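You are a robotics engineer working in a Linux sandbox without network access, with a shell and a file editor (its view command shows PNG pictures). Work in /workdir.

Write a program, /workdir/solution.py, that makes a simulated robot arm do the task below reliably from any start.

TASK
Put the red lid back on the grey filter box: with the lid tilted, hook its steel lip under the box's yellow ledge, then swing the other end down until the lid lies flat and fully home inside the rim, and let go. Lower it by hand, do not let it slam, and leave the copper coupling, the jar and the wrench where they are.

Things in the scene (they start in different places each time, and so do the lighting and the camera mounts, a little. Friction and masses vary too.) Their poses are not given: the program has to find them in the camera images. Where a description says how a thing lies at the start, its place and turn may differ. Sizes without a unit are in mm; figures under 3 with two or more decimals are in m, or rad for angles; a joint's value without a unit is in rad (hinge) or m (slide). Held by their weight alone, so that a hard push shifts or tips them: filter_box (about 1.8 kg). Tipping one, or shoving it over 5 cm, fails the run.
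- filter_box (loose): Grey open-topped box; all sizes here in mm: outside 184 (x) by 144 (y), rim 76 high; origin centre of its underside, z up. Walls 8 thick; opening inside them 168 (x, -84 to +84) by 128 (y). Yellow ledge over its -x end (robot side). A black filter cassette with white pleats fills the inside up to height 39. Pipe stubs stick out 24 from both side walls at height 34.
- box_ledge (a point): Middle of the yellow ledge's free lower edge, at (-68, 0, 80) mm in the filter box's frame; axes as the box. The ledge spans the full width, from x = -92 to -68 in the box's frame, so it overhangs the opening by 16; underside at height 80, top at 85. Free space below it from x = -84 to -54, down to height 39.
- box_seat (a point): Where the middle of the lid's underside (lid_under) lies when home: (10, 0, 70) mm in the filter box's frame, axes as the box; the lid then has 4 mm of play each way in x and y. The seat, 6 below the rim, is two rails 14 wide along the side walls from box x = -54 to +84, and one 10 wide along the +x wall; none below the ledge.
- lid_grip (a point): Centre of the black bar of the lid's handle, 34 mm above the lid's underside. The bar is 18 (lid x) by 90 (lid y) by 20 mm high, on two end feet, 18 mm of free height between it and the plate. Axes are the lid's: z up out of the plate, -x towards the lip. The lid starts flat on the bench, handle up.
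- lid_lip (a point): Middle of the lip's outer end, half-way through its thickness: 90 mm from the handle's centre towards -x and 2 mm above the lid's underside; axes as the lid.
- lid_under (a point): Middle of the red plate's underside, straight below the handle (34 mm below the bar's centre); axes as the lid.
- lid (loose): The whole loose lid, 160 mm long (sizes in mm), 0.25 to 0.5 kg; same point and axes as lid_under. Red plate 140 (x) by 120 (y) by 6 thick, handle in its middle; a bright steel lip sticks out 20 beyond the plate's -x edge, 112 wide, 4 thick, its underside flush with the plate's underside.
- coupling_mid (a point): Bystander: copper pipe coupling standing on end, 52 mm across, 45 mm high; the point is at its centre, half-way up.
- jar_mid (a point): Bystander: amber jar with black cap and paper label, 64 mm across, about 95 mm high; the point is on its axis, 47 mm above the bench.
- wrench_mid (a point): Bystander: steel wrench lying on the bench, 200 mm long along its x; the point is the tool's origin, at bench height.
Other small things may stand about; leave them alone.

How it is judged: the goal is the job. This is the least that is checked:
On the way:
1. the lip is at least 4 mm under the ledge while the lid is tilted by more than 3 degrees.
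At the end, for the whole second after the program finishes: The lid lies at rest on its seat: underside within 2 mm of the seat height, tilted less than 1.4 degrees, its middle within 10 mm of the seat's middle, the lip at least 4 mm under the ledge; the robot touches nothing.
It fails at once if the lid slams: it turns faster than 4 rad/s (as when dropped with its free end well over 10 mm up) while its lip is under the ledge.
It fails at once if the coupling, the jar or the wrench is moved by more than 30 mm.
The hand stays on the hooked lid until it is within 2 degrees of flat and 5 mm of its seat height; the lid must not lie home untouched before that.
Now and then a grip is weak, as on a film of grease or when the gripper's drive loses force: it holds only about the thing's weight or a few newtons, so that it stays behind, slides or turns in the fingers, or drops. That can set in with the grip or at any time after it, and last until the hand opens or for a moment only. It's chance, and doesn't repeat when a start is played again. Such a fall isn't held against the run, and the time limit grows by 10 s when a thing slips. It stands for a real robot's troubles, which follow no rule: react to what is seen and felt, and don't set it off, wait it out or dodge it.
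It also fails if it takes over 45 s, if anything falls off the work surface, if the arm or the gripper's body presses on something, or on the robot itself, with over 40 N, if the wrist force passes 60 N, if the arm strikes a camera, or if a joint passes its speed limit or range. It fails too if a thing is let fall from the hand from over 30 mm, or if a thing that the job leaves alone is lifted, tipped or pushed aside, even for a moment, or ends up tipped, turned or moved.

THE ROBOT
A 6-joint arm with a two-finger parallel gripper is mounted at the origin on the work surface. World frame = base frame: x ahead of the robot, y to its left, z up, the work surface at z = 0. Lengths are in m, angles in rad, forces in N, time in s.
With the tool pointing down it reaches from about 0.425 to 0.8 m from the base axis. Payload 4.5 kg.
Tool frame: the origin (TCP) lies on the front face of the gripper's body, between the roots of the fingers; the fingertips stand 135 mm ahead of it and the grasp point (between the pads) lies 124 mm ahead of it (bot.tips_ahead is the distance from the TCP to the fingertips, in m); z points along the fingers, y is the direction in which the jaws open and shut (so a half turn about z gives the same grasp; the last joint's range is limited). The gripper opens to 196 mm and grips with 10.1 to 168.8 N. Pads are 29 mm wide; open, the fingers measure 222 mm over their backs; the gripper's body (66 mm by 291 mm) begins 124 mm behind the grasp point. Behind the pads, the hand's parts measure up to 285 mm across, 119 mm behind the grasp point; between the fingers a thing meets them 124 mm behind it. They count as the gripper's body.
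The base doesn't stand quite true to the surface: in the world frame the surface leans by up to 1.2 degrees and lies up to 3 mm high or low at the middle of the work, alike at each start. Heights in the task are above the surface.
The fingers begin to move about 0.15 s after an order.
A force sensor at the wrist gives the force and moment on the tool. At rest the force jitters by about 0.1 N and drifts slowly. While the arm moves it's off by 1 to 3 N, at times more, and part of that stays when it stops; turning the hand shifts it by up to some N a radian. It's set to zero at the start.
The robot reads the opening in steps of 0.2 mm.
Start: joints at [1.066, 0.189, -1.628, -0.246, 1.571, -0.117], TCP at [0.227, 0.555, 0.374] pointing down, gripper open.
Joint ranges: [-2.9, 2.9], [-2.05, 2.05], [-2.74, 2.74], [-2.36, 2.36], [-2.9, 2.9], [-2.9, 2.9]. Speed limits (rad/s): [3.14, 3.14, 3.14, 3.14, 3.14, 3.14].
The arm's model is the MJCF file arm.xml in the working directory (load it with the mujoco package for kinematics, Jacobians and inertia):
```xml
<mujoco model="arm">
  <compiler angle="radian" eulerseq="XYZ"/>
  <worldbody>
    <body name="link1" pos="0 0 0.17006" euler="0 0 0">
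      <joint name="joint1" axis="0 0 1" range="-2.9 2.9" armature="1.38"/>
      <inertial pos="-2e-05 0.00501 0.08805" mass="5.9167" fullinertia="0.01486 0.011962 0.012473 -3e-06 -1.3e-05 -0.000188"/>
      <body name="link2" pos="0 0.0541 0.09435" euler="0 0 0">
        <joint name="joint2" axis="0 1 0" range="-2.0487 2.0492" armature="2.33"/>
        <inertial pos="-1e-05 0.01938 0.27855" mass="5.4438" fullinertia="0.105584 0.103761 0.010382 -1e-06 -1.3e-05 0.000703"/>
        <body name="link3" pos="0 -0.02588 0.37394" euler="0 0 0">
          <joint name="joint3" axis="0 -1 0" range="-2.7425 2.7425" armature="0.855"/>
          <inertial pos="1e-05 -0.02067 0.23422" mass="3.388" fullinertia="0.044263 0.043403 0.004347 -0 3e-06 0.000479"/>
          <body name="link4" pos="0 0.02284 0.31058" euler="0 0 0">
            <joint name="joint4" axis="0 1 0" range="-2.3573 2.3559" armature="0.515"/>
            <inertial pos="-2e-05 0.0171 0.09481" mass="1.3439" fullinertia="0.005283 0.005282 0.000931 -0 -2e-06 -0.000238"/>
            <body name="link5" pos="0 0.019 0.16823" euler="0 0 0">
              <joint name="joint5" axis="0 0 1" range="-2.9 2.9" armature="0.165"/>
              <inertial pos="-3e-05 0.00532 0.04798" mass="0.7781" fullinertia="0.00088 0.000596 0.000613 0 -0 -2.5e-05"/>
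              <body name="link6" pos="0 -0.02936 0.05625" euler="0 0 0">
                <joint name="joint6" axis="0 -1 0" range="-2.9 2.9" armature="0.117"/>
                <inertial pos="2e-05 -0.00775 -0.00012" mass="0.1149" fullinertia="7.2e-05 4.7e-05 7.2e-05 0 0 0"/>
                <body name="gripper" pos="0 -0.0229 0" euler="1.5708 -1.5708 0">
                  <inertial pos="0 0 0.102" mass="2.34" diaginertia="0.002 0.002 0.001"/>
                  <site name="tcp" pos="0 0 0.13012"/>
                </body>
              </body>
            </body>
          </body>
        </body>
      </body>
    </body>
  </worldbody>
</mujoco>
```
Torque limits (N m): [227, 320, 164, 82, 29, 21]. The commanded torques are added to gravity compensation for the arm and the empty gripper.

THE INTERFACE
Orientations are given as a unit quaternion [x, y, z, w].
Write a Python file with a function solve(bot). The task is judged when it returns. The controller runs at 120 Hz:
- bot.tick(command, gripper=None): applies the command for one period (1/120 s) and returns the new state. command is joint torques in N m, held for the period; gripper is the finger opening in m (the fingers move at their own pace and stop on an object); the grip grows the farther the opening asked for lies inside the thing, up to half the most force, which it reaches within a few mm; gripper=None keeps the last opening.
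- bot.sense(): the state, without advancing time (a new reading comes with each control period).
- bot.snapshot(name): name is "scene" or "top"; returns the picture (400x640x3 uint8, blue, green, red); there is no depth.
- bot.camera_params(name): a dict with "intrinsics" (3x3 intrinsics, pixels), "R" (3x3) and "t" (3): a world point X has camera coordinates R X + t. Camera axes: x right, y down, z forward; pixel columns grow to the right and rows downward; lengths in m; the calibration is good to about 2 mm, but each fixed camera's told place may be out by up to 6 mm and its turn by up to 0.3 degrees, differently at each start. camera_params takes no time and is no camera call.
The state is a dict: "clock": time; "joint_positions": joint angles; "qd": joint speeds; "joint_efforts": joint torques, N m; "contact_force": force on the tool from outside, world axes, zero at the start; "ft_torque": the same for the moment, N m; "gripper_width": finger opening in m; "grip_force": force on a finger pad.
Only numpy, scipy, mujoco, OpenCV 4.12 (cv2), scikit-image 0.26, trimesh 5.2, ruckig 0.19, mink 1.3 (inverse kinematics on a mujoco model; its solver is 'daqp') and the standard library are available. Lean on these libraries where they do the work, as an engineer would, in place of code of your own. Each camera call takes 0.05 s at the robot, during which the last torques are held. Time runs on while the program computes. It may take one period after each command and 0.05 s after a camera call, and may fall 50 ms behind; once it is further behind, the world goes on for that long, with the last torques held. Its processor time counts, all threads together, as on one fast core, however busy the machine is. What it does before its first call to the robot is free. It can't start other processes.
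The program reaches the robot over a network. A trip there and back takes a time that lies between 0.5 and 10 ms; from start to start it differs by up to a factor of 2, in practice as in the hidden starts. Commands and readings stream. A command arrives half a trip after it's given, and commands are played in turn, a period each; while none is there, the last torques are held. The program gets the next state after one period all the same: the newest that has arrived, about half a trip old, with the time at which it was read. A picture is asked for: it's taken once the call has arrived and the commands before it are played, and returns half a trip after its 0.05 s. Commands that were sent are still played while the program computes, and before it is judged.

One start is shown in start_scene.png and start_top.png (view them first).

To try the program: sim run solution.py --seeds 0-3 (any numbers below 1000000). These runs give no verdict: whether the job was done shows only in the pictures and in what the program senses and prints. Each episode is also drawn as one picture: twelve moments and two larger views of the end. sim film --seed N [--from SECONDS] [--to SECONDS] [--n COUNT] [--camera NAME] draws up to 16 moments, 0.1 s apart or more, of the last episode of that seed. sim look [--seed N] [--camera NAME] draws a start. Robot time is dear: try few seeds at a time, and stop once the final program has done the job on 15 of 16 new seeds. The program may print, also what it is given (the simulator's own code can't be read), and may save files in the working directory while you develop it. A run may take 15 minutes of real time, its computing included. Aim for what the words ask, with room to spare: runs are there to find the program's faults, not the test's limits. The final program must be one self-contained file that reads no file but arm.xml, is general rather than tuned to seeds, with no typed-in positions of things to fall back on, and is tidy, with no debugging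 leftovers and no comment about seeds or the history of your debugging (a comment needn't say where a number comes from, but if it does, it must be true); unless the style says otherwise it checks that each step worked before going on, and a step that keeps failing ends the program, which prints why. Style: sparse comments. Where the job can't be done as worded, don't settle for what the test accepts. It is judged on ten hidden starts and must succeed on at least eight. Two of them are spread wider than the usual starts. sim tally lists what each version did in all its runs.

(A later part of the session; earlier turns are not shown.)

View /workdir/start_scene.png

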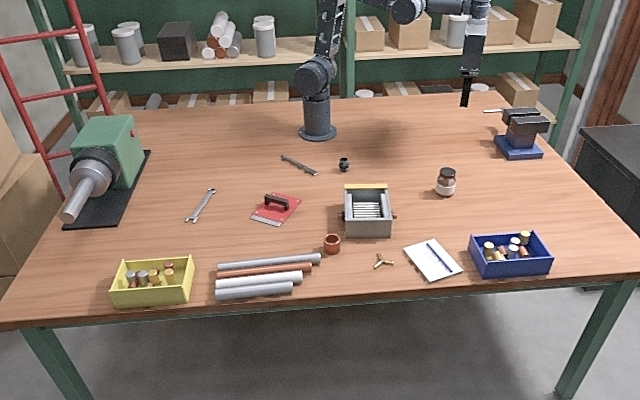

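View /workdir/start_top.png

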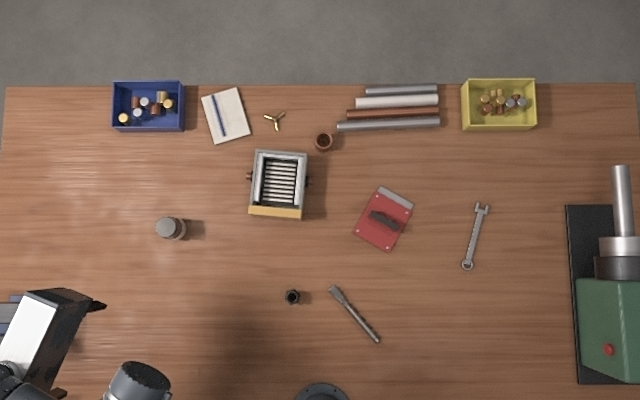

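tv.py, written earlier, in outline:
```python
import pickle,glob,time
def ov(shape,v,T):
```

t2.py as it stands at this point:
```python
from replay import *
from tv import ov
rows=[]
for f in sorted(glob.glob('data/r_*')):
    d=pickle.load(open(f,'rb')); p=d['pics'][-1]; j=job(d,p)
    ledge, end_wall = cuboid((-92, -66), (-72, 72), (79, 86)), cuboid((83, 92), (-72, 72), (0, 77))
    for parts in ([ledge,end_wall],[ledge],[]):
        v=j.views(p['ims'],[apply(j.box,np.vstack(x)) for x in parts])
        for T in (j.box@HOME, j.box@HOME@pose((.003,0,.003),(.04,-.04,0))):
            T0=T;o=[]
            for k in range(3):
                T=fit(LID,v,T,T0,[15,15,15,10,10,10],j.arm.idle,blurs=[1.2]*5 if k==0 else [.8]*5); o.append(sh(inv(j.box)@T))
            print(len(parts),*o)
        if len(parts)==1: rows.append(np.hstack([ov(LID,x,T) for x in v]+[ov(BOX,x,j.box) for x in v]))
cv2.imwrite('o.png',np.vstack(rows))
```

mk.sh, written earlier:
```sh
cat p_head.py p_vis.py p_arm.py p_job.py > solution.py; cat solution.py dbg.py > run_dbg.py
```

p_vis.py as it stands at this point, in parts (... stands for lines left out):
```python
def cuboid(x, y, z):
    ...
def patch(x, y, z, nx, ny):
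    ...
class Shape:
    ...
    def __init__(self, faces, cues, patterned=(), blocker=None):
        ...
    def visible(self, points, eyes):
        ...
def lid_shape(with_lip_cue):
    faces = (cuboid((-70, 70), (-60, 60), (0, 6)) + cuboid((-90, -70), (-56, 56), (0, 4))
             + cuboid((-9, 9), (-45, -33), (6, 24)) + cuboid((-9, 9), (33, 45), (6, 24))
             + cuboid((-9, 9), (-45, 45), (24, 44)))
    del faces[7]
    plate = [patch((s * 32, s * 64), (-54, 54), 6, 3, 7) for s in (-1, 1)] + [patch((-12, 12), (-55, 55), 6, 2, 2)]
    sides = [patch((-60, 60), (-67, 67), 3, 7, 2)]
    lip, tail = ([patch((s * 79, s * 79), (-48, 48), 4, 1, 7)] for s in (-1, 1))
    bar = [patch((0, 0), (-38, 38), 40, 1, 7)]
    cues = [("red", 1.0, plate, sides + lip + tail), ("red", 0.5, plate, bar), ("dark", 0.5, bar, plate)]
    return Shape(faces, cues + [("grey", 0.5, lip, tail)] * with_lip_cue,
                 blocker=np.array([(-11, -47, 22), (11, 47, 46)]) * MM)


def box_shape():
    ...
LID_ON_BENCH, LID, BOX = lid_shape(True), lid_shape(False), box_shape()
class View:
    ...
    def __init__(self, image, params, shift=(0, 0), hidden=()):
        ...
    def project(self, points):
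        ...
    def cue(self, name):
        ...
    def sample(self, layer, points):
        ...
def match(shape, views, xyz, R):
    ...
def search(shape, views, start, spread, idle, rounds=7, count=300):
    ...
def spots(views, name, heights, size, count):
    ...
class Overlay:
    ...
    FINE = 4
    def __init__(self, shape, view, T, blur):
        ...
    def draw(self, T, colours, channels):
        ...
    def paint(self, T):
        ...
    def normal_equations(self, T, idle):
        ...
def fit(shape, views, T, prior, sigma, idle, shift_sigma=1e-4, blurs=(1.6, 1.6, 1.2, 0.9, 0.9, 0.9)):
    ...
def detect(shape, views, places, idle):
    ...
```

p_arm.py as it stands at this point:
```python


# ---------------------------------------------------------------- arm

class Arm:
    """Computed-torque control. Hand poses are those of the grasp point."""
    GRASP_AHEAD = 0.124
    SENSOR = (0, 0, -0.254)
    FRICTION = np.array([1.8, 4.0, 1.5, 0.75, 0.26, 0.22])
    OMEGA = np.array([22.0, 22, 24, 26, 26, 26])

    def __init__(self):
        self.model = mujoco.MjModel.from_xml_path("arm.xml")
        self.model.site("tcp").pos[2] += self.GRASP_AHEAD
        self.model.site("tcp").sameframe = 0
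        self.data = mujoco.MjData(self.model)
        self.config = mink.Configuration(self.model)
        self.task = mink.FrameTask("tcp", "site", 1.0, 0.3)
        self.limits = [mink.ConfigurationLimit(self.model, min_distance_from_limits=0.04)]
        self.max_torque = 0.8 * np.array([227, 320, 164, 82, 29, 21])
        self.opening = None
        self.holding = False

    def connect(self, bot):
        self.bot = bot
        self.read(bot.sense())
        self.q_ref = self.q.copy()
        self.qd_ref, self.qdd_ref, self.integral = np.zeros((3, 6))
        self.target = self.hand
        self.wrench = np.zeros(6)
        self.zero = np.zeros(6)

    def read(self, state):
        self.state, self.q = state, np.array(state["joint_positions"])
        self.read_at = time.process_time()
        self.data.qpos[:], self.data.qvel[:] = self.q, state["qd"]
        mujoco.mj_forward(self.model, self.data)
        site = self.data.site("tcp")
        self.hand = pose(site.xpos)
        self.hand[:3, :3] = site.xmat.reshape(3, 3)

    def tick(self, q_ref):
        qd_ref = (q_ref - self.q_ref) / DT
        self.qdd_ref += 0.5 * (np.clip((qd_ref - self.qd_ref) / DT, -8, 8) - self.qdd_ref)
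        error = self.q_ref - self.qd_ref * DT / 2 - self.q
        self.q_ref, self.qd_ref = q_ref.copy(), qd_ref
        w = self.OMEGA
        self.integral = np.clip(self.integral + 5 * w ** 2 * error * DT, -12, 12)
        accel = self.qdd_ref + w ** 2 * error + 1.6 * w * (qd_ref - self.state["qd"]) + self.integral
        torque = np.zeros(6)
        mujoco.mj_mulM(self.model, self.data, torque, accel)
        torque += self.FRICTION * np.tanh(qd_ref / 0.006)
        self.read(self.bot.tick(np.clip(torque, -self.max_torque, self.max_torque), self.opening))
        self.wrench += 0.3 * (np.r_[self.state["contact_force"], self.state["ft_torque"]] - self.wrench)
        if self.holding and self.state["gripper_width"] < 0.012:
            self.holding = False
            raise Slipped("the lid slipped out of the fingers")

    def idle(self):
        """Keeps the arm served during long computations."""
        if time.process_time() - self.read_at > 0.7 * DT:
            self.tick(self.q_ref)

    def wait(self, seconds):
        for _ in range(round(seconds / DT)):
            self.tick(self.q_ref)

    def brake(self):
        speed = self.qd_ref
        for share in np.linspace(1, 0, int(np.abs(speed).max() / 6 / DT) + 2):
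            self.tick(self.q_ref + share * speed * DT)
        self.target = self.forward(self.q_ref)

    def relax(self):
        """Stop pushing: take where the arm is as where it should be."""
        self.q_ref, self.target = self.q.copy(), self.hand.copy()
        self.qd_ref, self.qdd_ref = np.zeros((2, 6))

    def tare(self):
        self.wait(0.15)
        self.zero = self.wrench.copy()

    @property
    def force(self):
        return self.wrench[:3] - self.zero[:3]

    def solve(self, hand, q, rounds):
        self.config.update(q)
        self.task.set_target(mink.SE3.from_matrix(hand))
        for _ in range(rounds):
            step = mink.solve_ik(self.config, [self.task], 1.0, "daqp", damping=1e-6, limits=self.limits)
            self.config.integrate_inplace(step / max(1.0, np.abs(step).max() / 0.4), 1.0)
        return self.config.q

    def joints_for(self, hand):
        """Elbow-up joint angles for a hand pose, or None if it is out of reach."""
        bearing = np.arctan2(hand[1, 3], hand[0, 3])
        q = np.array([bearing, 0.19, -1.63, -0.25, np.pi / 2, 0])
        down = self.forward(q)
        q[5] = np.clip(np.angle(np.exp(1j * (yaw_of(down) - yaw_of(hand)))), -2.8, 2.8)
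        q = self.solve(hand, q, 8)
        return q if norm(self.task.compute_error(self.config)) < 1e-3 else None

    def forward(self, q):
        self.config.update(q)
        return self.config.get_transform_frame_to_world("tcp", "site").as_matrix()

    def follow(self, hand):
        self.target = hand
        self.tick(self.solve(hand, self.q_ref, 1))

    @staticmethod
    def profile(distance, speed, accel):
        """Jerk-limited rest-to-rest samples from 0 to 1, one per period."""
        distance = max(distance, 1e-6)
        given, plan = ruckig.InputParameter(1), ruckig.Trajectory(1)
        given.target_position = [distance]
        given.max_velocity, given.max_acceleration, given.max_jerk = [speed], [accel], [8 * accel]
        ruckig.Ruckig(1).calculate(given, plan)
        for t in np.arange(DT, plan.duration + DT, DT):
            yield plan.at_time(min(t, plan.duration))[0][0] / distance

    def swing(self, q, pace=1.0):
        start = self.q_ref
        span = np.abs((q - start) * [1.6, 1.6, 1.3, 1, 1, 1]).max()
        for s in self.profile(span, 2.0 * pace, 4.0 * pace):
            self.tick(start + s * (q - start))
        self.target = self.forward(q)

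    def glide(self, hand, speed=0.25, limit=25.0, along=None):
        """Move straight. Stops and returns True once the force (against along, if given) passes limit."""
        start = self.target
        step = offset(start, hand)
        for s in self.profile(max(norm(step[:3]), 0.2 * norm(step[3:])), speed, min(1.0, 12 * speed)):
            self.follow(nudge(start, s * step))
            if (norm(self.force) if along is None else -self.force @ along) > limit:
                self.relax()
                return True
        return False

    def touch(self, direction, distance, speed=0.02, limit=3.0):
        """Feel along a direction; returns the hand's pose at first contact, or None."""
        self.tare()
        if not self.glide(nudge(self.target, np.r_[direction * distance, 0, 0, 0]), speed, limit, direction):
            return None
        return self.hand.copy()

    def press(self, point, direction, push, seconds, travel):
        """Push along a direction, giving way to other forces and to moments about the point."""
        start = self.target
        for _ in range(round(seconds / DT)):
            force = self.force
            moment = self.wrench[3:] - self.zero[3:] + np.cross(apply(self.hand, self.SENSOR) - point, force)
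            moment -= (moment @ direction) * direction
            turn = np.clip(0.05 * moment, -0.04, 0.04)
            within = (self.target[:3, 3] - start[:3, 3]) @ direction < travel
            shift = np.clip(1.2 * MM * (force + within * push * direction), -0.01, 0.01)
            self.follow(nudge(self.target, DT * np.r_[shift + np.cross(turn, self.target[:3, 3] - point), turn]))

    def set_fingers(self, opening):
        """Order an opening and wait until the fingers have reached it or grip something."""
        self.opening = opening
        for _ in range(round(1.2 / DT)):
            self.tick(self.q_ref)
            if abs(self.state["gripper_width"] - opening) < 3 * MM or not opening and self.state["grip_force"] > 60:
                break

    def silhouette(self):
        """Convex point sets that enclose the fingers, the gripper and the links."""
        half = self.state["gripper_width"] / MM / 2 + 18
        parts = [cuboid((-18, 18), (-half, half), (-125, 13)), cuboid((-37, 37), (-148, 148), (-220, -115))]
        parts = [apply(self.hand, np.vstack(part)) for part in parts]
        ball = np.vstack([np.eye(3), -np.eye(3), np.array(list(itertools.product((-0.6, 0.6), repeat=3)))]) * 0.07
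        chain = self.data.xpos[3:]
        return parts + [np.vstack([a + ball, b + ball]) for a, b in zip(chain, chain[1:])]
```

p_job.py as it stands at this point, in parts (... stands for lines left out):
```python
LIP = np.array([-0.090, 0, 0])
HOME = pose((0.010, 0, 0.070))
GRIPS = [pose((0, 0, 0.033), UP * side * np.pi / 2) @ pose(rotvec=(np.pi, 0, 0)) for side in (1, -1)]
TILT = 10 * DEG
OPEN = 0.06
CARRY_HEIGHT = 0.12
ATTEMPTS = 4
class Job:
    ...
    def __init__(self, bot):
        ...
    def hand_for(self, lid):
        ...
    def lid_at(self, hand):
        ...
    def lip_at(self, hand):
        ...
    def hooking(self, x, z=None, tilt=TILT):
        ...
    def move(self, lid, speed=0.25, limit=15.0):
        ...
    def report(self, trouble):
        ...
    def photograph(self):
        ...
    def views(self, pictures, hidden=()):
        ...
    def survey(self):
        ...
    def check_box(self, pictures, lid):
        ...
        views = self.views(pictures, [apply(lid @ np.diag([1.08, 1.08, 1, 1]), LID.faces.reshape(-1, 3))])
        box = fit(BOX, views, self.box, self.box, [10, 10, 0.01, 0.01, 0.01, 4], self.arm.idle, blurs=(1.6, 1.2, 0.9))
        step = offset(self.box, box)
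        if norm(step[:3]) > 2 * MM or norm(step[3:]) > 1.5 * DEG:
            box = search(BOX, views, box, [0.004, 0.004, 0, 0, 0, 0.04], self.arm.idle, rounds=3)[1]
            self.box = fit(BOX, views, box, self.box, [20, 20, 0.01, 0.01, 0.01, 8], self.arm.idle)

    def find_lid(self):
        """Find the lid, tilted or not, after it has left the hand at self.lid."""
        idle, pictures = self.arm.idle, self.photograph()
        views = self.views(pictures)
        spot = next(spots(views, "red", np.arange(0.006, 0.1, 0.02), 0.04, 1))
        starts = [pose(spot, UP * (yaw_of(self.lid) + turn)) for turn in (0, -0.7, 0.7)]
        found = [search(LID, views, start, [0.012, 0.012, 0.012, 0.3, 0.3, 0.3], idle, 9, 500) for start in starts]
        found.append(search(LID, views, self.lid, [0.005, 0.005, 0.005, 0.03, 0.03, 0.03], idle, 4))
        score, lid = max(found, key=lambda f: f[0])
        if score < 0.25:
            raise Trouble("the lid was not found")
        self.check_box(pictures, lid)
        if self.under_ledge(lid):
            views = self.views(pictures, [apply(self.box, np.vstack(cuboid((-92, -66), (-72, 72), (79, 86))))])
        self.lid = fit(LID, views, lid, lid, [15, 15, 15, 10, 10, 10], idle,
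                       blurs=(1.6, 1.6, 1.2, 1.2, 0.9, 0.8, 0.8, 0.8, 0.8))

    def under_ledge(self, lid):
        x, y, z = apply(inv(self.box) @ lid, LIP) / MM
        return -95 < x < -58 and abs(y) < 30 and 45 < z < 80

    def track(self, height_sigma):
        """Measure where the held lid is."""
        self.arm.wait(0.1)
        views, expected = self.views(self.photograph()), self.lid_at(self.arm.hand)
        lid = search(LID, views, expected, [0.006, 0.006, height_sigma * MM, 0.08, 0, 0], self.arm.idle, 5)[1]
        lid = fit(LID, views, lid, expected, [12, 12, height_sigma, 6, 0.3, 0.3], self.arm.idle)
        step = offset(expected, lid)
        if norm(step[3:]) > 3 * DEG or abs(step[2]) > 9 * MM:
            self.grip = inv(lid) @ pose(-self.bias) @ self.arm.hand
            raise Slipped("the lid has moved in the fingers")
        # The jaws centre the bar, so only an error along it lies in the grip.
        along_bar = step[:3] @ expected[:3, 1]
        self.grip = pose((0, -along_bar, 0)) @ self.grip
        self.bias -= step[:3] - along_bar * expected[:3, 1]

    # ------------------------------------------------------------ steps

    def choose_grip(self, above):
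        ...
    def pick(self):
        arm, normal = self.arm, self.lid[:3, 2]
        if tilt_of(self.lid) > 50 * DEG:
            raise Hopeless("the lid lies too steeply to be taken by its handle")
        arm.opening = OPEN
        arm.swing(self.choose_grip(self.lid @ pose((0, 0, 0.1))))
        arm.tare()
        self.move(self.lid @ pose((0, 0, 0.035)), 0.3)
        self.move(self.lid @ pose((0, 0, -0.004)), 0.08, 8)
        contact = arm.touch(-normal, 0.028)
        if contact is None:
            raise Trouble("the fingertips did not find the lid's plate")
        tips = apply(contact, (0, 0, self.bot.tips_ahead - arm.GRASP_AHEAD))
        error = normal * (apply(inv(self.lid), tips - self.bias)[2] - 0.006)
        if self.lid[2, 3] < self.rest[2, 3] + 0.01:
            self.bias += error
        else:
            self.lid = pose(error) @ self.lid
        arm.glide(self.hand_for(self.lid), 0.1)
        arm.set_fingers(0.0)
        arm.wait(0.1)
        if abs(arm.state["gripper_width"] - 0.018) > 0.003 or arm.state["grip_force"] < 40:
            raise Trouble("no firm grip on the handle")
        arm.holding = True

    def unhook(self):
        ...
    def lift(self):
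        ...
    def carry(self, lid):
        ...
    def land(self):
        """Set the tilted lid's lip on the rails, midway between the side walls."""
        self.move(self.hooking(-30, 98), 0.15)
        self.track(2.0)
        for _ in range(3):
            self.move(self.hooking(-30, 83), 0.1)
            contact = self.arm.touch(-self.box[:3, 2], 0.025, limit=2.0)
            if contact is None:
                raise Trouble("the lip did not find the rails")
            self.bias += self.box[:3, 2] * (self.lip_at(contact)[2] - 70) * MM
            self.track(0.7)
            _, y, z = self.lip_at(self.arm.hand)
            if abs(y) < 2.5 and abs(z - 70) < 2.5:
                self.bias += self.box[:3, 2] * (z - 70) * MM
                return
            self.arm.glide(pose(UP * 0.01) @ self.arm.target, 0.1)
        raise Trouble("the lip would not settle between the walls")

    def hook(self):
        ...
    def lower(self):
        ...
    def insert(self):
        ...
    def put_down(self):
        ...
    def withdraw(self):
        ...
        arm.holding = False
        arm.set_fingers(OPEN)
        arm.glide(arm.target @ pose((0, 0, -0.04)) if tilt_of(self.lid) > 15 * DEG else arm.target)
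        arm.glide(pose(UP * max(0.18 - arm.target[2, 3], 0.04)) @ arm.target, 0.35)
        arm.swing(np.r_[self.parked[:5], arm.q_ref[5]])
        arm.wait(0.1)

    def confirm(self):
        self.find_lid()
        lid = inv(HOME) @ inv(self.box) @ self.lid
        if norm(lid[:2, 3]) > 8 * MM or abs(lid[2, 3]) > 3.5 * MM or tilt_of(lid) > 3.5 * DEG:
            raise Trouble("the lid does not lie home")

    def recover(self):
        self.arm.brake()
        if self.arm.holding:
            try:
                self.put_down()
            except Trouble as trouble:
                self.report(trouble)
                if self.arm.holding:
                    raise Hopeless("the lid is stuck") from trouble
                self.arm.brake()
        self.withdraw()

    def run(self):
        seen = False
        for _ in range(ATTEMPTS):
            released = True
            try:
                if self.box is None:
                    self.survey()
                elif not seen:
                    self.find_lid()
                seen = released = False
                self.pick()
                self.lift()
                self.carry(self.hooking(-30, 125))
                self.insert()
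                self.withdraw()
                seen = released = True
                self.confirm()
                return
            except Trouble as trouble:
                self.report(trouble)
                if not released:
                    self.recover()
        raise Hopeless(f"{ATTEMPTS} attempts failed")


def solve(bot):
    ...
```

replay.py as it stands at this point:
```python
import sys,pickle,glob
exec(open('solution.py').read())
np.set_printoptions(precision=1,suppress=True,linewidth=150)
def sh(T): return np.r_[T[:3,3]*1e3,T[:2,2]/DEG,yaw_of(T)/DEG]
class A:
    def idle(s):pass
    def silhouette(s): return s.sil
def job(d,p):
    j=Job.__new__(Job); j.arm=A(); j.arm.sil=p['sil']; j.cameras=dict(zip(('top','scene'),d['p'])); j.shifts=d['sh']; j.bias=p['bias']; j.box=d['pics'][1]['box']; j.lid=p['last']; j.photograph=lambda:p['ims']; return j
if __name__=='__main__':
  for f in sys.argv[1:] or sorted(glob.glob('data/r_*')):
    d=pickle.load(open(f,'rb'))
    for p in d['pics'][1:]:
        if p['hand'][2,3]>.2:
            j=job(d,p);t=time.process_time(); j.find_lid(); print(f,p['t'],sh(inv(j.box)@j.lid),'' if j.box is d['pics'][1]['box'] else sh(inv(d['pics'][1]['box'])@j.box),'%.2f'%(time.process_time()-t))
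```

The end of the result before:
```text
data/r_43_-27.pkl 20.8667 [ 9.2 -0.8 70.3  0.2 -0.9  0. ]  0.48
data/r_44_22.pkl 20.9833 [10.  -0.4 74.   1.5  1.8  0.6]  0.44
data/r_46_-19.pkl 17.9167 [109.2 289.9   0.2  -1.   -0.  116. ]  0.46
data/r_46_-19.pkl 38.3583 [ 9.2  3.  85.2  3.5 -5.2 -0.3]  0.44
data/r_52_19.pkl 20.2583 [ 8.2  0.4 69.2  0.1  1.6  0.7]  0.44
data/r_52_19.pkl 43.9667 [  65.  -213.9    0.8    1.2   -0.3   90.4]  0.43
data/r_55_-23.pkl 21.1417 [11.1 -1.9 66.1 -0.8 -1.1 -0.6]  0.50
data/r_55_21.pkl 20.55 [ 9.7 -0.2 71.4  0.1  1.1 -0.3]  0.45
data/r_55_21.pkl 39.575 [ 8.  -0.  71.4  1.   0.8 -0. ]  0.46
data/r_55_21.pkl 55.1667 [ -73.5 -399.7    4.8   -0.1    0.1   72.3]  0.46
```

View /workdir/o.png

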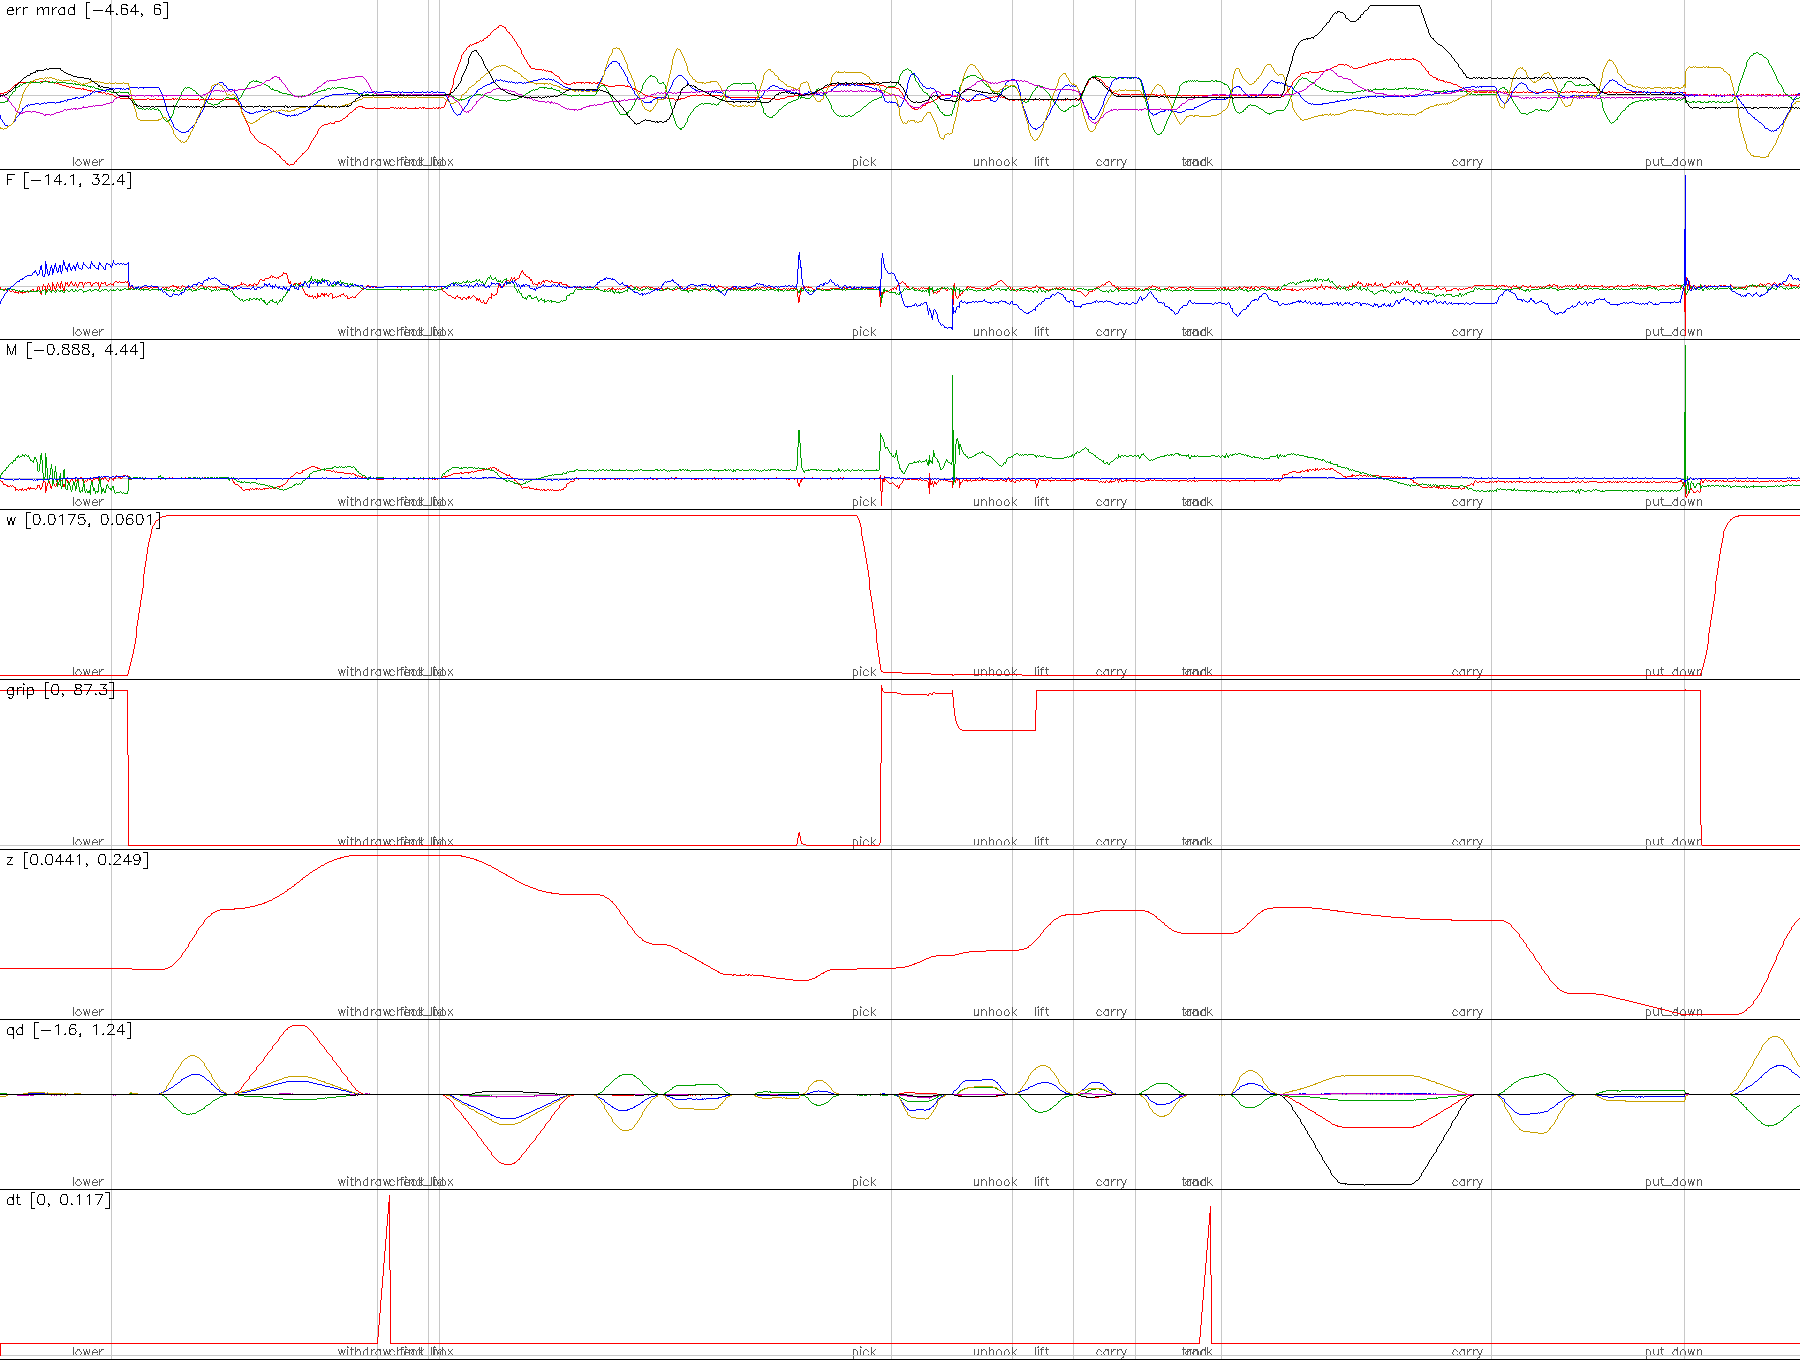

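```bash
cd /workdir; cat > t2.py <<'E'
from replay import *
from tv import ov
rows=[]
for f in sorted(glob.glob('data/r_*')):
  d=pickle.load(open(f,'rb'))
  for p in d['pics'][1:]:
    if p['hand'][2,3]<.2: continue
    j=job(d,p); views=j.views(p['ims']); idle=j.arm.idle
    v=j.views(p['ims'],[apply(j.box,np.vstack(cuboid((-92, -66), (-72, 72), (79, 86))))])
    H=j.box@HOME
    T=fit(LID,v,H,H,[8,8,.1,.05,.05,3],idle,blurs=[1.6,1.6,1.2,.9,.8])
    spot = next(spots(views, "red", np.arange(0.006, 0.1, 0.02), 0.04, 1))
    found = [search(LID, views, pose(spot, UP * (yaw_of(j.lid) + t)), [0.012, 0.012, 0.012, 0.3, 0.3, 0.3], idle, 9, 500) for t in (0,-.7,.7)]
    s,L=max(found,key=lambda f:f[0])
    s2,L2=search(LID,views,H,[.003,.003,0,0,0,.01],idle,4)
    print(f,sh(inv(j.box)@T),'%.2f %.2f'%(match(LID,views,T[None,:3,3],T[None,:3,:3])[0],s2),sh(inv(j.box)@L2),np.array([x[0]*100 for x in found]),sh(inv(j.box)@L))
    if p['t']>38 and '46' in f or '55_-' in f: rows.append(np.hstack([ov(LID,x,T) for x in v]+[ov(LID,x,L) for x in v]))
cv2.imwrite('o.png',np.vstack(rows))
E
export OMP_NUM_THREADS=1 OPENBLAS_NUM_THREADS=1; python t2.py
```

View /workdir/o.png

```text
data/r_43_-27.pkl [ 9.21 -1.05 70.01 -0.   -0.    0.02] 1.13 1.13 [ 9.16 -2.21 69.98 -0.   -0.    0.34] [115.56 115.58 115.58] [ 9.15 -0.75 73.95  0.31  0.57  0.43]
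data/r_44_22.pkl [ 9.83  0.32 70.05 -0.01  0.    0.14] 0.90 0.90 [ 9.57  0.99 70.   -0.   -0.    0.02] [96.45 96.54 96.54] [12.31 -0.08 77.82 -0.61  1.01  2.18]
data/r_46_-19.pkl [14.67 10.66 70.01 -0.01 -0.    0.29] 0.10 0.13 [14.95  4.58 70.02  0.   -0.    0.27] [60.65 60.66 60.6 ] [109.11 291.73  -7.55   0.18  -5.74 116.52]
data/r_46_-19.pkl [10.95  0.45 70.03  0.   -0.    0.5 ] 0.73 0.74 [12.03 -1.37 69.98 -0.    0.    0.38] [78.88 78.77 79.03] [12.09  1.45 86.97 -0.34 -0.54  0.39]
data/r_52_19.pkl [ 8.24  0.46 69.99  0.    0.    0.34] 1.13 1.13 [ 8.03  0.58 70.01  0.    0.    0.32] [113.36 113.31 113.35] [ 8.55  0.73 72.   -1.27 -0.91 -0.01]
data/r_52_19.pkl [18.56  5.6  70.    0.    0.    1.24] 0.01 0.08 [ 9.71 -1.75 70.    0.    0.    0.35] [111.95 111.96 111.95] [  64.67 -214.59    1.66    3.25    0.38   90.5 ]
data/r_55_-23.pkl [10.04 -0.87 70.01  0.   -0.   -0.22] 0.74 0.77 [12.63 -2.23 69.97  0.   -0.   -0.29] [80.32 80.3  80.31] [14.51 -3.92 65.06 -5.08  0.36  0.46]
data/r_55_21.pkl [ 9.53  0.2  70.01 -0.    0.   -0.39] 1.07 1.07 [ 8.68  1.26 70.01  0.   -0.   -0.14] [108.87 108.84 108.87] [ 9.63  0.41 73.7  -0.15 -0.97 -0.37]
data/r_55_21.pkl [ 8.61  0.26 70.01  0.    0.   -0.33] 1.07 1.08 [ 8.07  1.54 70.01  0.   -0.   -0.17] [109.03 109.03 109.02] [ 8.43  0.63 73.44  0.1  -0.81 -0.01]
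data/r_55_21.pkl [16.17 -9.65 70.03 -0.    0.01 -1.34] -0.02 0.05 [ 9.15 -0.17 70.    0.    0.    0.85] [110.08 110.1  110.08] [ -73.47 -400.54    5.5     2.81    0.63   72.86]
```

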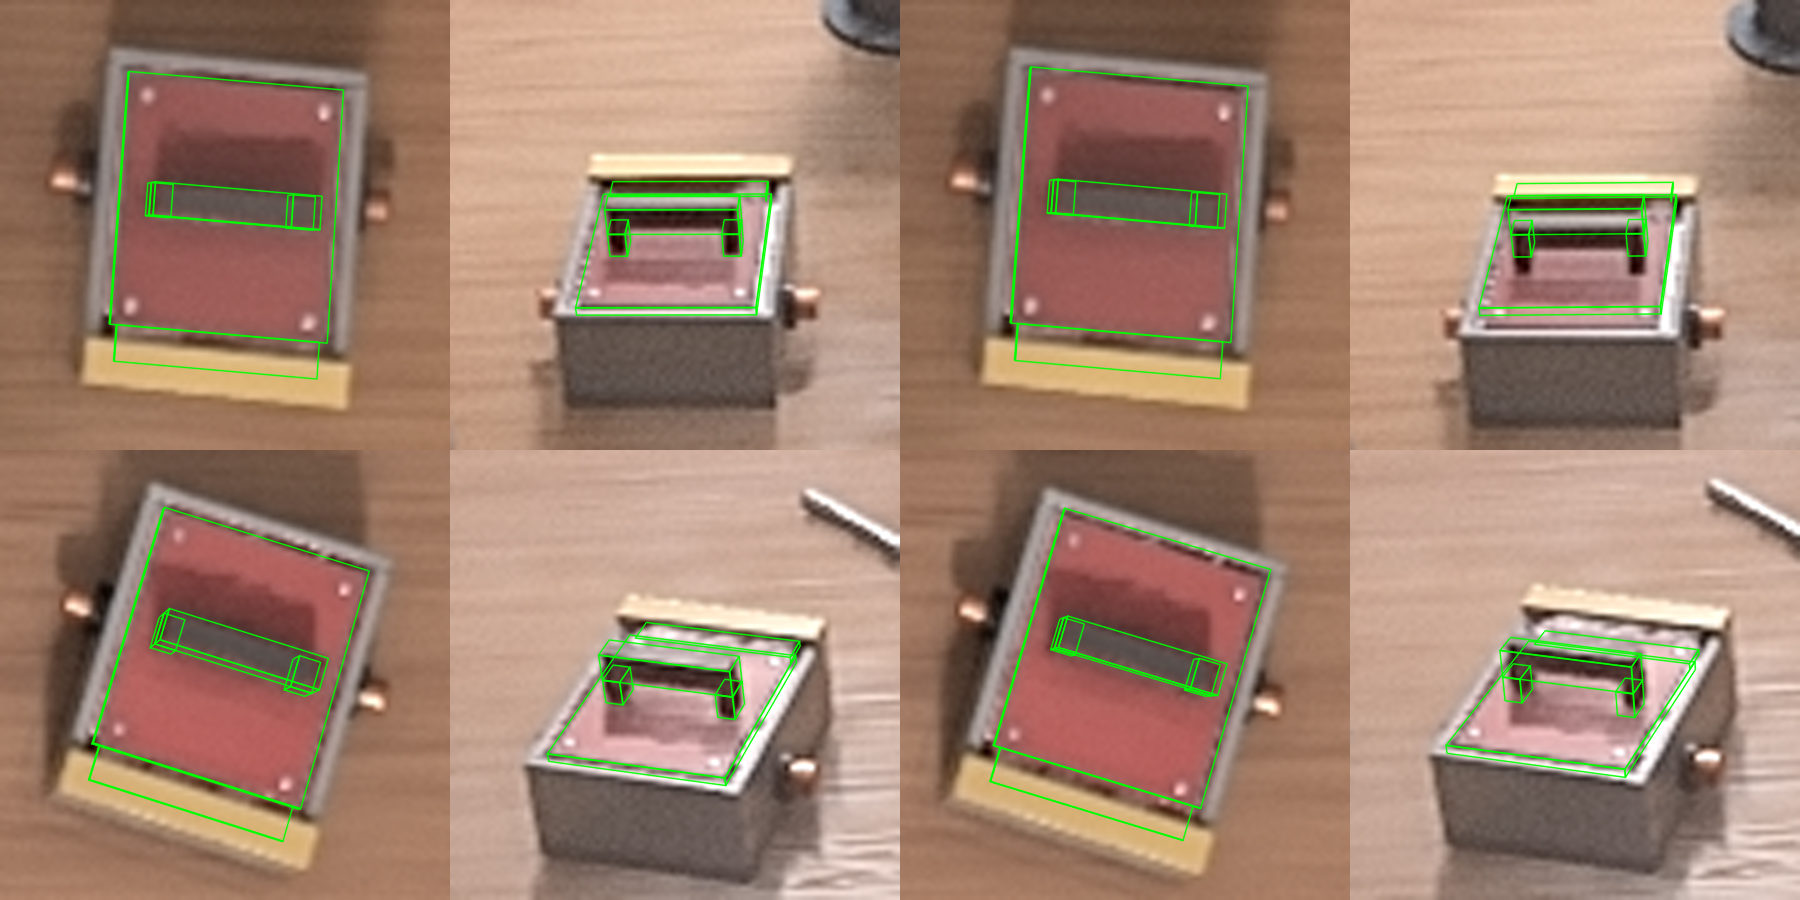

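```bash
cd /workdir; python - <<'E'
s=open('p_vis.py').read()
s=s.replace("bar = [patch((0, 0), (-38, 38), 40, 1, 7)]","bar = [patch((0, 0), (-38, 38), 33, 1, 7), patch((0, 0), (-39, 39), 12, 1, 2)]")
open('p_vis.py','w').write(s)
s=open('p_arm.py').read()
s=s.replace('''        start = self.target
        for _ in range(round(seconds / DT)):
            force''','''        start, speed = self.target, np.zeros(6)
        for _ in range(round(seconds / DT)):
            force''')
s=s.replace('''            self.follow(nudge(self.target, DT * np.r_[shift + np.cross(turn, self.target[:3, 3] - point), turn]))''','''            speed += 0.15 * (np.r_[shift + np.cross(turn, self.target[:3, 3] - point), turn] - speed)
            self.follow(nudge(self.target, DT * speed))''')
open('p_arm.py','w').write(s)
s=open('p_job.py').read()
a=s.index("    def find_lid(self)"); b=s.index("    def under_ledge")
s=s[:a]+'''    def find_lid(self):
        """Find the lid, tilted or not, after it has left the hand at self.lid. Returns whether it lies home."""
        idle, pictures = self.arm.idle, self.photograph()
        views = self.views(pictures)
        spot = next(spots(views, "red", np.arange(0.006, 0.1, 0.02), 0.04, 1))
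        starts = [pose(spot, UP * (yaw_of(self.lid) + turn)) for turn in (0, -0.7, 0.7)]
        found = [search(LID, views, start, [0.012, 0.012, 0.012, 0.3, 0.3, 0.3], idle, 9, 500) for start in starts]
        score, lid = max(found, key=lambda f: f[0])
        if score < 0.3:
            raise Trouble("the lid was not found")
        self.check_box(pictures, lid)
        home = self.box @ HOME
        relative = inv(home) @ lid
        if norm(relative[:2, 3]) < 0.02:
            ledge = apply(self.box, np.vstack(cuboid((-92, -66), (-72, 72), (79, 86))))
            flat = home @ pose([*relative[:2, 3], 0], UP * yaw_of(relative))
            flat = fit(LID, self.views(pictures, [ledge]), flat, flat, [10, 10, 0.1, 0.05, 0.05, 4], idle)
            relative = inv(home) @ flat
            within_rim = np.abs(relative[:2, 3]).max() < 5.5 * MM and abs(yaw_of(relative)) < 4 * DEG
            if within_rim and match(LID, views, flat[None, :3, 3], flat[None, :3, :3])[0] > 0.8 * score:
                self.lid = flat
                return True
        self.lid = fit(LID, views, lid, lid, [15, 15, 15, 10, 10, 10], idle,
                       blurs=(1.6, 1.6, 1.2, 1.2, 0.9, 0.8, 0.8, 0.8, 0.8))
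        return False

'''+s[b:]
a=s.index("    def confirm(self)"); b=s.index("    def recover")
s=s[:a]+s[b:]
s=s.replace('''                self.confirm()
                return
''','''                if self.find_lid():
                    return
                raise Trouble("the lid does not lie home")
''')
s=s.replace('''        self.move(self.lid @ pose((0, 0, -0.004)), 0.08, 8)
        contact = arm.touch(-normal, 0.028)
        if contact is None:
''','''        early = arm.glide(self.hand_for(self.lid @ pose((0, 0, -0.004))), 0.07, 6, normal)
        contact = arm.hand if early else arm.touch(-normal, 0.035)
        if contact is None or (inv(self.lid) @ self.lid_at(contact))[2, 3] > 0.008:
''')
s=s.replace("def track(self, height_sigma):","def track(self, height_sigma, max_turn):").replace("self.track(2.0)","self.track(2.0, 10 * DEG)").replace("self.track(0.7)","self.track(0.7, 3 * DEG)")
s=s.replace("if norm(step[3:]) > 3 * DEG or abs","if norm(step[3:]) > max_turn or abs")
s=s.replace('''        self.bias -= step[:3] - along_bar * expected[:3, 1]
''','''        self.bias -= step[:3] - along_bar * expected[:3, 1]
        if norm(step[3:]) > 2 * DEG:
            self.grip = pose(rotvec=-step[3:] @ expected[:3, :3]) @ self.grip
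''')
open('p_job.py','w').write(s)
s=open('replay.py').read()
s=s.replace("j.find_lid(); print(f,","print(j.find_lid(),end=' '); print(f,")
open('replay.py','w').write(s)
E
sh mk.sh; export OMP_NUM_THREADS=1 OPENBLAS_NUM_THREADS=1; python t2.py | cut -c1-16,110-; python replay.py; mkdir -p old; mv data/r_* old/; sim run run_dbg.py --seeds 7-14
```

```text
data/r_43_-27.pk51 110.52 110.54] [ 9.78 -0.36 75.68  0.16  0.62  0.14]
data/r_44_22.pkl 91.34 91.49] [10.39 -1.26 84.31  4.24  3.66  2.4 ]
data/r_46_-19.pk6 62.27 62.26] [109.13 290.39  -2.31   1.57  -2.12 116.09]
data/r_46_-19.pk5 74.04 74.04] [11.99 -0.72 74.74  1.47  0.44  0.15]
data/r_52_19.pkl5 108.4  108.35] [ 8.61  0.69 71.37 -1.1  -0.24 -0.02]
data/r_52_19.pkl7 109.88 109.88] [  65.08 -214.67    2.88    3.06   -0.29   90.02]
data/r_55_-23.pk8 81.55 81.6 ] [10.62 -1.16 73.78  4.37  0.26 -1.32]
data/r_55_21.pkl5 106.2  106.32] [ 9.45  0.27 76.27 -0.11 -3.65 -1.92]
data/r_55_21.pkl3 106.16 106.14] [ 8.37  0.58 75.71  0.09 -3.91 -1.86]
data/r_55_21.pkl83 106.84 106.84] [ -73.57 -400.98    6.24    2.75   -0.11   72.5 ]
True data/r_43_-27.pkl 20.8667 [ 9.2 -1.1 70.  -0.  -0.   0.1]  0.51
True data/r_44_22.pkl 20.9833 [ 9.8  0.2 70.  -0.   0.   0.2]  0.48
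False data/r_46_-19.pkl 17.9167 [108.9 289.9   0.3  -0.6   0.1 116. ]  0.52
True data/r_46_-19.pkl 38.3583 [11.   0.2 70.   0.  -0.   0.5]  0.46
True data/r_52_19.pkl 20.2583 [ 8.3  0.5 70.   0.   0.   0.3]  0.48
False data/r_52_19.pkl 43.9667 [  65.  -213.9    0.8    1.2   -0.2   90.4]  0.51
True data/r_55_-23.pkl 21.1417 [10.2 -1.2 70.   0.  -0.  -0.5]  0.49
True data/r_55_21.pkl 20.55 [ 9.6  0.2 70.  -0.   0.  -0.4]  0.48
True data/r_55_21.pkl 39.575 [ 8.6  0.3 70.   0.   0.  -0.3]  0.47
False data/r_55_21.pkl 55.1667 [ -73.5 -399.7    4.8   -0.1    0.1   72.4]  0.53
seed 7: ran (20.52 s, 0.23 s of it while the program computed)
  peaks (forces smoothed over 0.04 s; joint_speed as a share of its limit): {'wrist_N': 7.55, 'joint_speed': 0.51}
  printed:
    0.7 survey [518.7 189.9  -1.8  -0.4   0.1 -11. ] [538.9 -31.2  -1.1  -0.4   0.1  79.1]
    5.6 pick bias [-0.   0.   0.2]
    5.6 unhook
    9.3 track [-29.8   0.3  98.7] -> [-33.1  -3.9  97.9] bias [ 2.7 -0.5  0.5]
    11.1 track [-29.8  -0.   70. ] -> [-28.5  -1.   69.3] bias [ 1.7 -0.3 -0.3]
    13.7 hook bias [ 1.4 -0.3 -1. ]
    16.2 lower [ 9.8  0.1 70.   0.2  0.9  0. ] [ 1.5 -0.5  9.4]
    19.2 find_lid [526.5 189.8  68.3  -0.4   0.1 -10.8] in box [ 8.2  1.4 70.   0.   0.   0.2]
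    The lid is home.
    id 52_19
seed 8: ran (19.77 s, 0.28 s of it while the program computed)
  peaks (forces smoothed over 0.04 s; joint_speed as a share of its limit): {'wrist_N': 12.25, 'joint_speed': 0.54}
  printed:
    0.7 survey [ 511.4 -104.    -1.4    0.2    0.5   11.4] [561.4 137.8  -2.6   0.2   0.5  31.2]
    5.4 pick bias [0. 0. 0.]
    5.4 unhook
    8.3 track [-29.8   0.   98.7] -> [-24.7   2.4  97.3] bias [-5.2 -1.   0.7]
    10.0 track [-29.8   0.   70. ] -> [-29.7   0.5  69.9] bias [-5.1 -1.   0.2]
    12.5 hook bias [-3.7 -0.7  0. ]
    15.0 lower [10.1 -0.3 70.5  0.1 -0.  -0. ] [ 1.5 -0.9 11.7]
    18.4 find_lid [ 521.9 -102.3   68.6    0.1    0.5   11.2] in box [10.3 -1.  70.  -0.   0.  -0.3]
    The lid is home.
    id 51_-10
seed 9: ran (20.26 s, 0.22 s of it while the program computed)
  peaks (forces smoothed over 0.04 s; joint_speed as a share of its limit): {'wrist_N': 7.84, 'joint_speed': 0.51}
  printed:
    0.7 survey [666.2  96.5   1.9   0.2   0.2  10.7] [ 678.7 -126.8    2.7    0.2    0.2   54.8]
    5.9 pick bias [-0.  -0.  -3.4]
    5.9 unhook
    9.1 track [-30.    0.1  98.8] -> [-36.1  -2.3  95.8] bias [ 5.7  1.1 -1.3]
    10.9 track [-29.9  -0.1  70. ] -> [-21.9  -2.4  71.4] bias [-1.9 -0.4 -6.4]
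    13.3 hook bias [ 1.3  0.2 -5. ]
    15.7 lower [10.   0.  70.6 -0.   0.   0. ] [ 1.8 -0.2 10.4]
    19.0 find_lid [675.4  99.2  71.8   0.2   0.2  10.8] in box [ 9.2  0.8 70.   0.   0.   0.1]
    The lid is home.
    id 67_10
seed 10: ran (19.74 s, 0.19 s of it while the program computed)
  peaks (forces smoothed over 0.04 s; joint_speed as a share of its limit): {'wrist_N': 11.23, 'joint_speed': 0.45}
  printed:
    0.7 survey [ 551.2 -140.3   -2.7    0.1    0.6  -14.1] [494.2  94.9  -2.    0.1   0.6  56.5]
    5.4 pick bias [-0.  -0.  -0.1]
    5.4 unhook
    8.4 track [-29.8   0.1  98.6] -> [-34.1  -1.4  96.7] bias [ 3.7 -0.9  1.3]
    10.0 track [-29.8   0.2  70. ] -> [-28.6  -0.8  70.2] bias [ 2.7 -0.7  1.6]
    12.5 hook bias [ 3.9 -1.   1.8]
    14.9 lower [10.1 -0.  70.4  0.2 -0.1 -0. ] [ 1.9  0.  11.3]
    18.4 find_lid [ 562.1 -140.7   67.3    0.1    0.6  -14. ] in box [10.7  1.4 70.  -0.  -0.   0.1]
    The lid is home.
    id 55_-14
seed 11: ran (20.12 s, 0.19 s of it while the program computed)
  peaks (forces smoothed over 0.04 s; joint_speed as a share of its limit): {'wrist_N': 7.61, 'joint_speed': 0.47}
  printed:
    0.7 survey [ 578.7 -255.1   -0.4   -0.1    1.   -18.4] [506.  142.8  -3.   -0.1   1.   76.2]
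    5.3 pick bias [-0.   0.   0.7]
    5.3 unhook
    8.5 track [-29.8   0.   98.6] -> [-35.1  -5.9  98.3] bias [ 4.7 -1.6  0.7]
    10.1 track [-29.8   0.   70. ] -> [-29.4   0.   70.1] bias [ 4.6 -1.5  1. ]
    12.7 hook bias [ 4.5 -1.5  1.1]
    15.2 lower [10.1 -0.  69.8  0.7 -0.2 -0. ] [0.9 0.1 9.8]
    18.8 find_lid [ 588.  -258.4   69.7   -0.1    1.   -18.3] in box [10.3 -1.4 70.   0.  -0.   0.1]
    The lid is home.
    id 58_-26
seed 12: ran (20.14 s, 0.23 s of it while the program computed)
  peaks (forces smoothed over 0.04 s; joint_speed as a share of its limit): {'wrist_N': 8.8, 'joint_speed': 0.51}
  printed:
    0.7 survey [595.6 188.9  -3.5   0.1   0.1 -13.1] [ 588.7 -156.     0.     0.1    0.1 -127.8]
    5.8 pick bias [-0.  -0.  -0.2]
    5.8 unhook
    9.1 track [-29.9   0.1  98.7] -> [-28.7   6.8  96.7] bias [-1.4  0.3  1.5]
    10.8 track [-29.8   0.   70. ] -> [-27.6  -1.7  69.3] bias [-3.4  0.8  1.1]
    13.3 hook bias [-2.2  0.5  0.5]
    15.8 lower [10.   0.1 69.9  0.2  0.5  0. ] [ 0.8 -0.6 11.3]
    18.8 find_lid [604.8 187.2  66.5   0.1   0.1 -13.1] in box [ 9.2  0.4 70.   0.   0.  -0. ]
    The lid is home.
    id 60_19
seed 13: ran (21.27 s, 0.18 s of it while the program computed)
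  peaks (forces smoothed over 0.04 s; joint_speed as a share of its limit): {'wrist_N': 10.81, 'joint_speed': 0.51}
  printed:
    0.6 survey [546.6 210.9   0.6  -0.2   0.3  -9.7] [ 461.9 -103.6    5.6   -0.2    0.3  133.6]
    6.0 pick bias [ 0.  -0.  -6.1]
    6.0 unhook
    10.4 track [-29.9   0.4  98.6] -> [-26.6   6.6  98.1] bias [-3.4  0.6 -5.8]
    11.9 track [-29.8   0.1  70. ] -> [-29.   -0.2  70.2] bias [-4.   0.7 -4.2]
    14.5 hook bias [-3.2  0.5 -4. ]
    16.9 lower [ 9.9  0.1 70.   0.3  0.6  0. ] [ 1.9 -0.2 10.2]
    20.0 find_lid [556.  210.7  70.6  -0.2   0.3  -9.9] in box [ 9.5  1.1 70.   0.   0.  -0.2]
    The lid is home.
    id 55_21
seed 14: ran (21.35 s, 0.23 s of it while the program computed)
  peaks (forces smoothed over 0.04 s; joint_speed as a share of its limit): {'wrist_N': 7.51, 'joint_speed': 0.51}
  printed:
    0.7 survey [611.2 287.5  -5.    0.2  -0.3  14.5] [ 447.8 -247.4   -1.8    0.2   -0.3  136.3]
    5.9 pick bias [ 0.  -0.   2.9]
    5.9 unhook
    10.3 track [-29.8   0.   98.7] -> [-35.3   5.9  96.8] bias [5.  1.2 4.3]
    12.0 track [-29.8  -0.   70. ] -> [-29.9  -0.9  69.5] bias [5.2 1.3 2.2]
    14.6 hook bias [5.2 1.3 1.8]
    17.1 lower [10.2  0.  69.7 -0.1  1.2 -0. ] [ 1.9 -0.5  8.8]
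    20.1 find_lid [622.  288.9  64.9   0.2  -0.3  14.6] in box [10.7 -0.9 70.  -0.   0.   0.1]
    The lid is home.
    id 61_29
seed 7 drawn, picture: /workdir/pics/film_26_7.png
seed 8 drawn, picture: /workdir/pics/film_26_8.png
seed 9 drawn, picture: /workdir/pics/film_26_9.png
seed 10 drawn, picture: /workdir/pics/film_26_10.png
seed 11 drawn, picture: /workdir/pics/film_26_11.png
seed 12 drawn, picture: /workdir/pics/film_26_12.png
seed 13 drawn, picture: /workdir/pics/film_26_13.png
seed 14 drawn, picture: /workdir/pics/film_26_14.png
8 run
```

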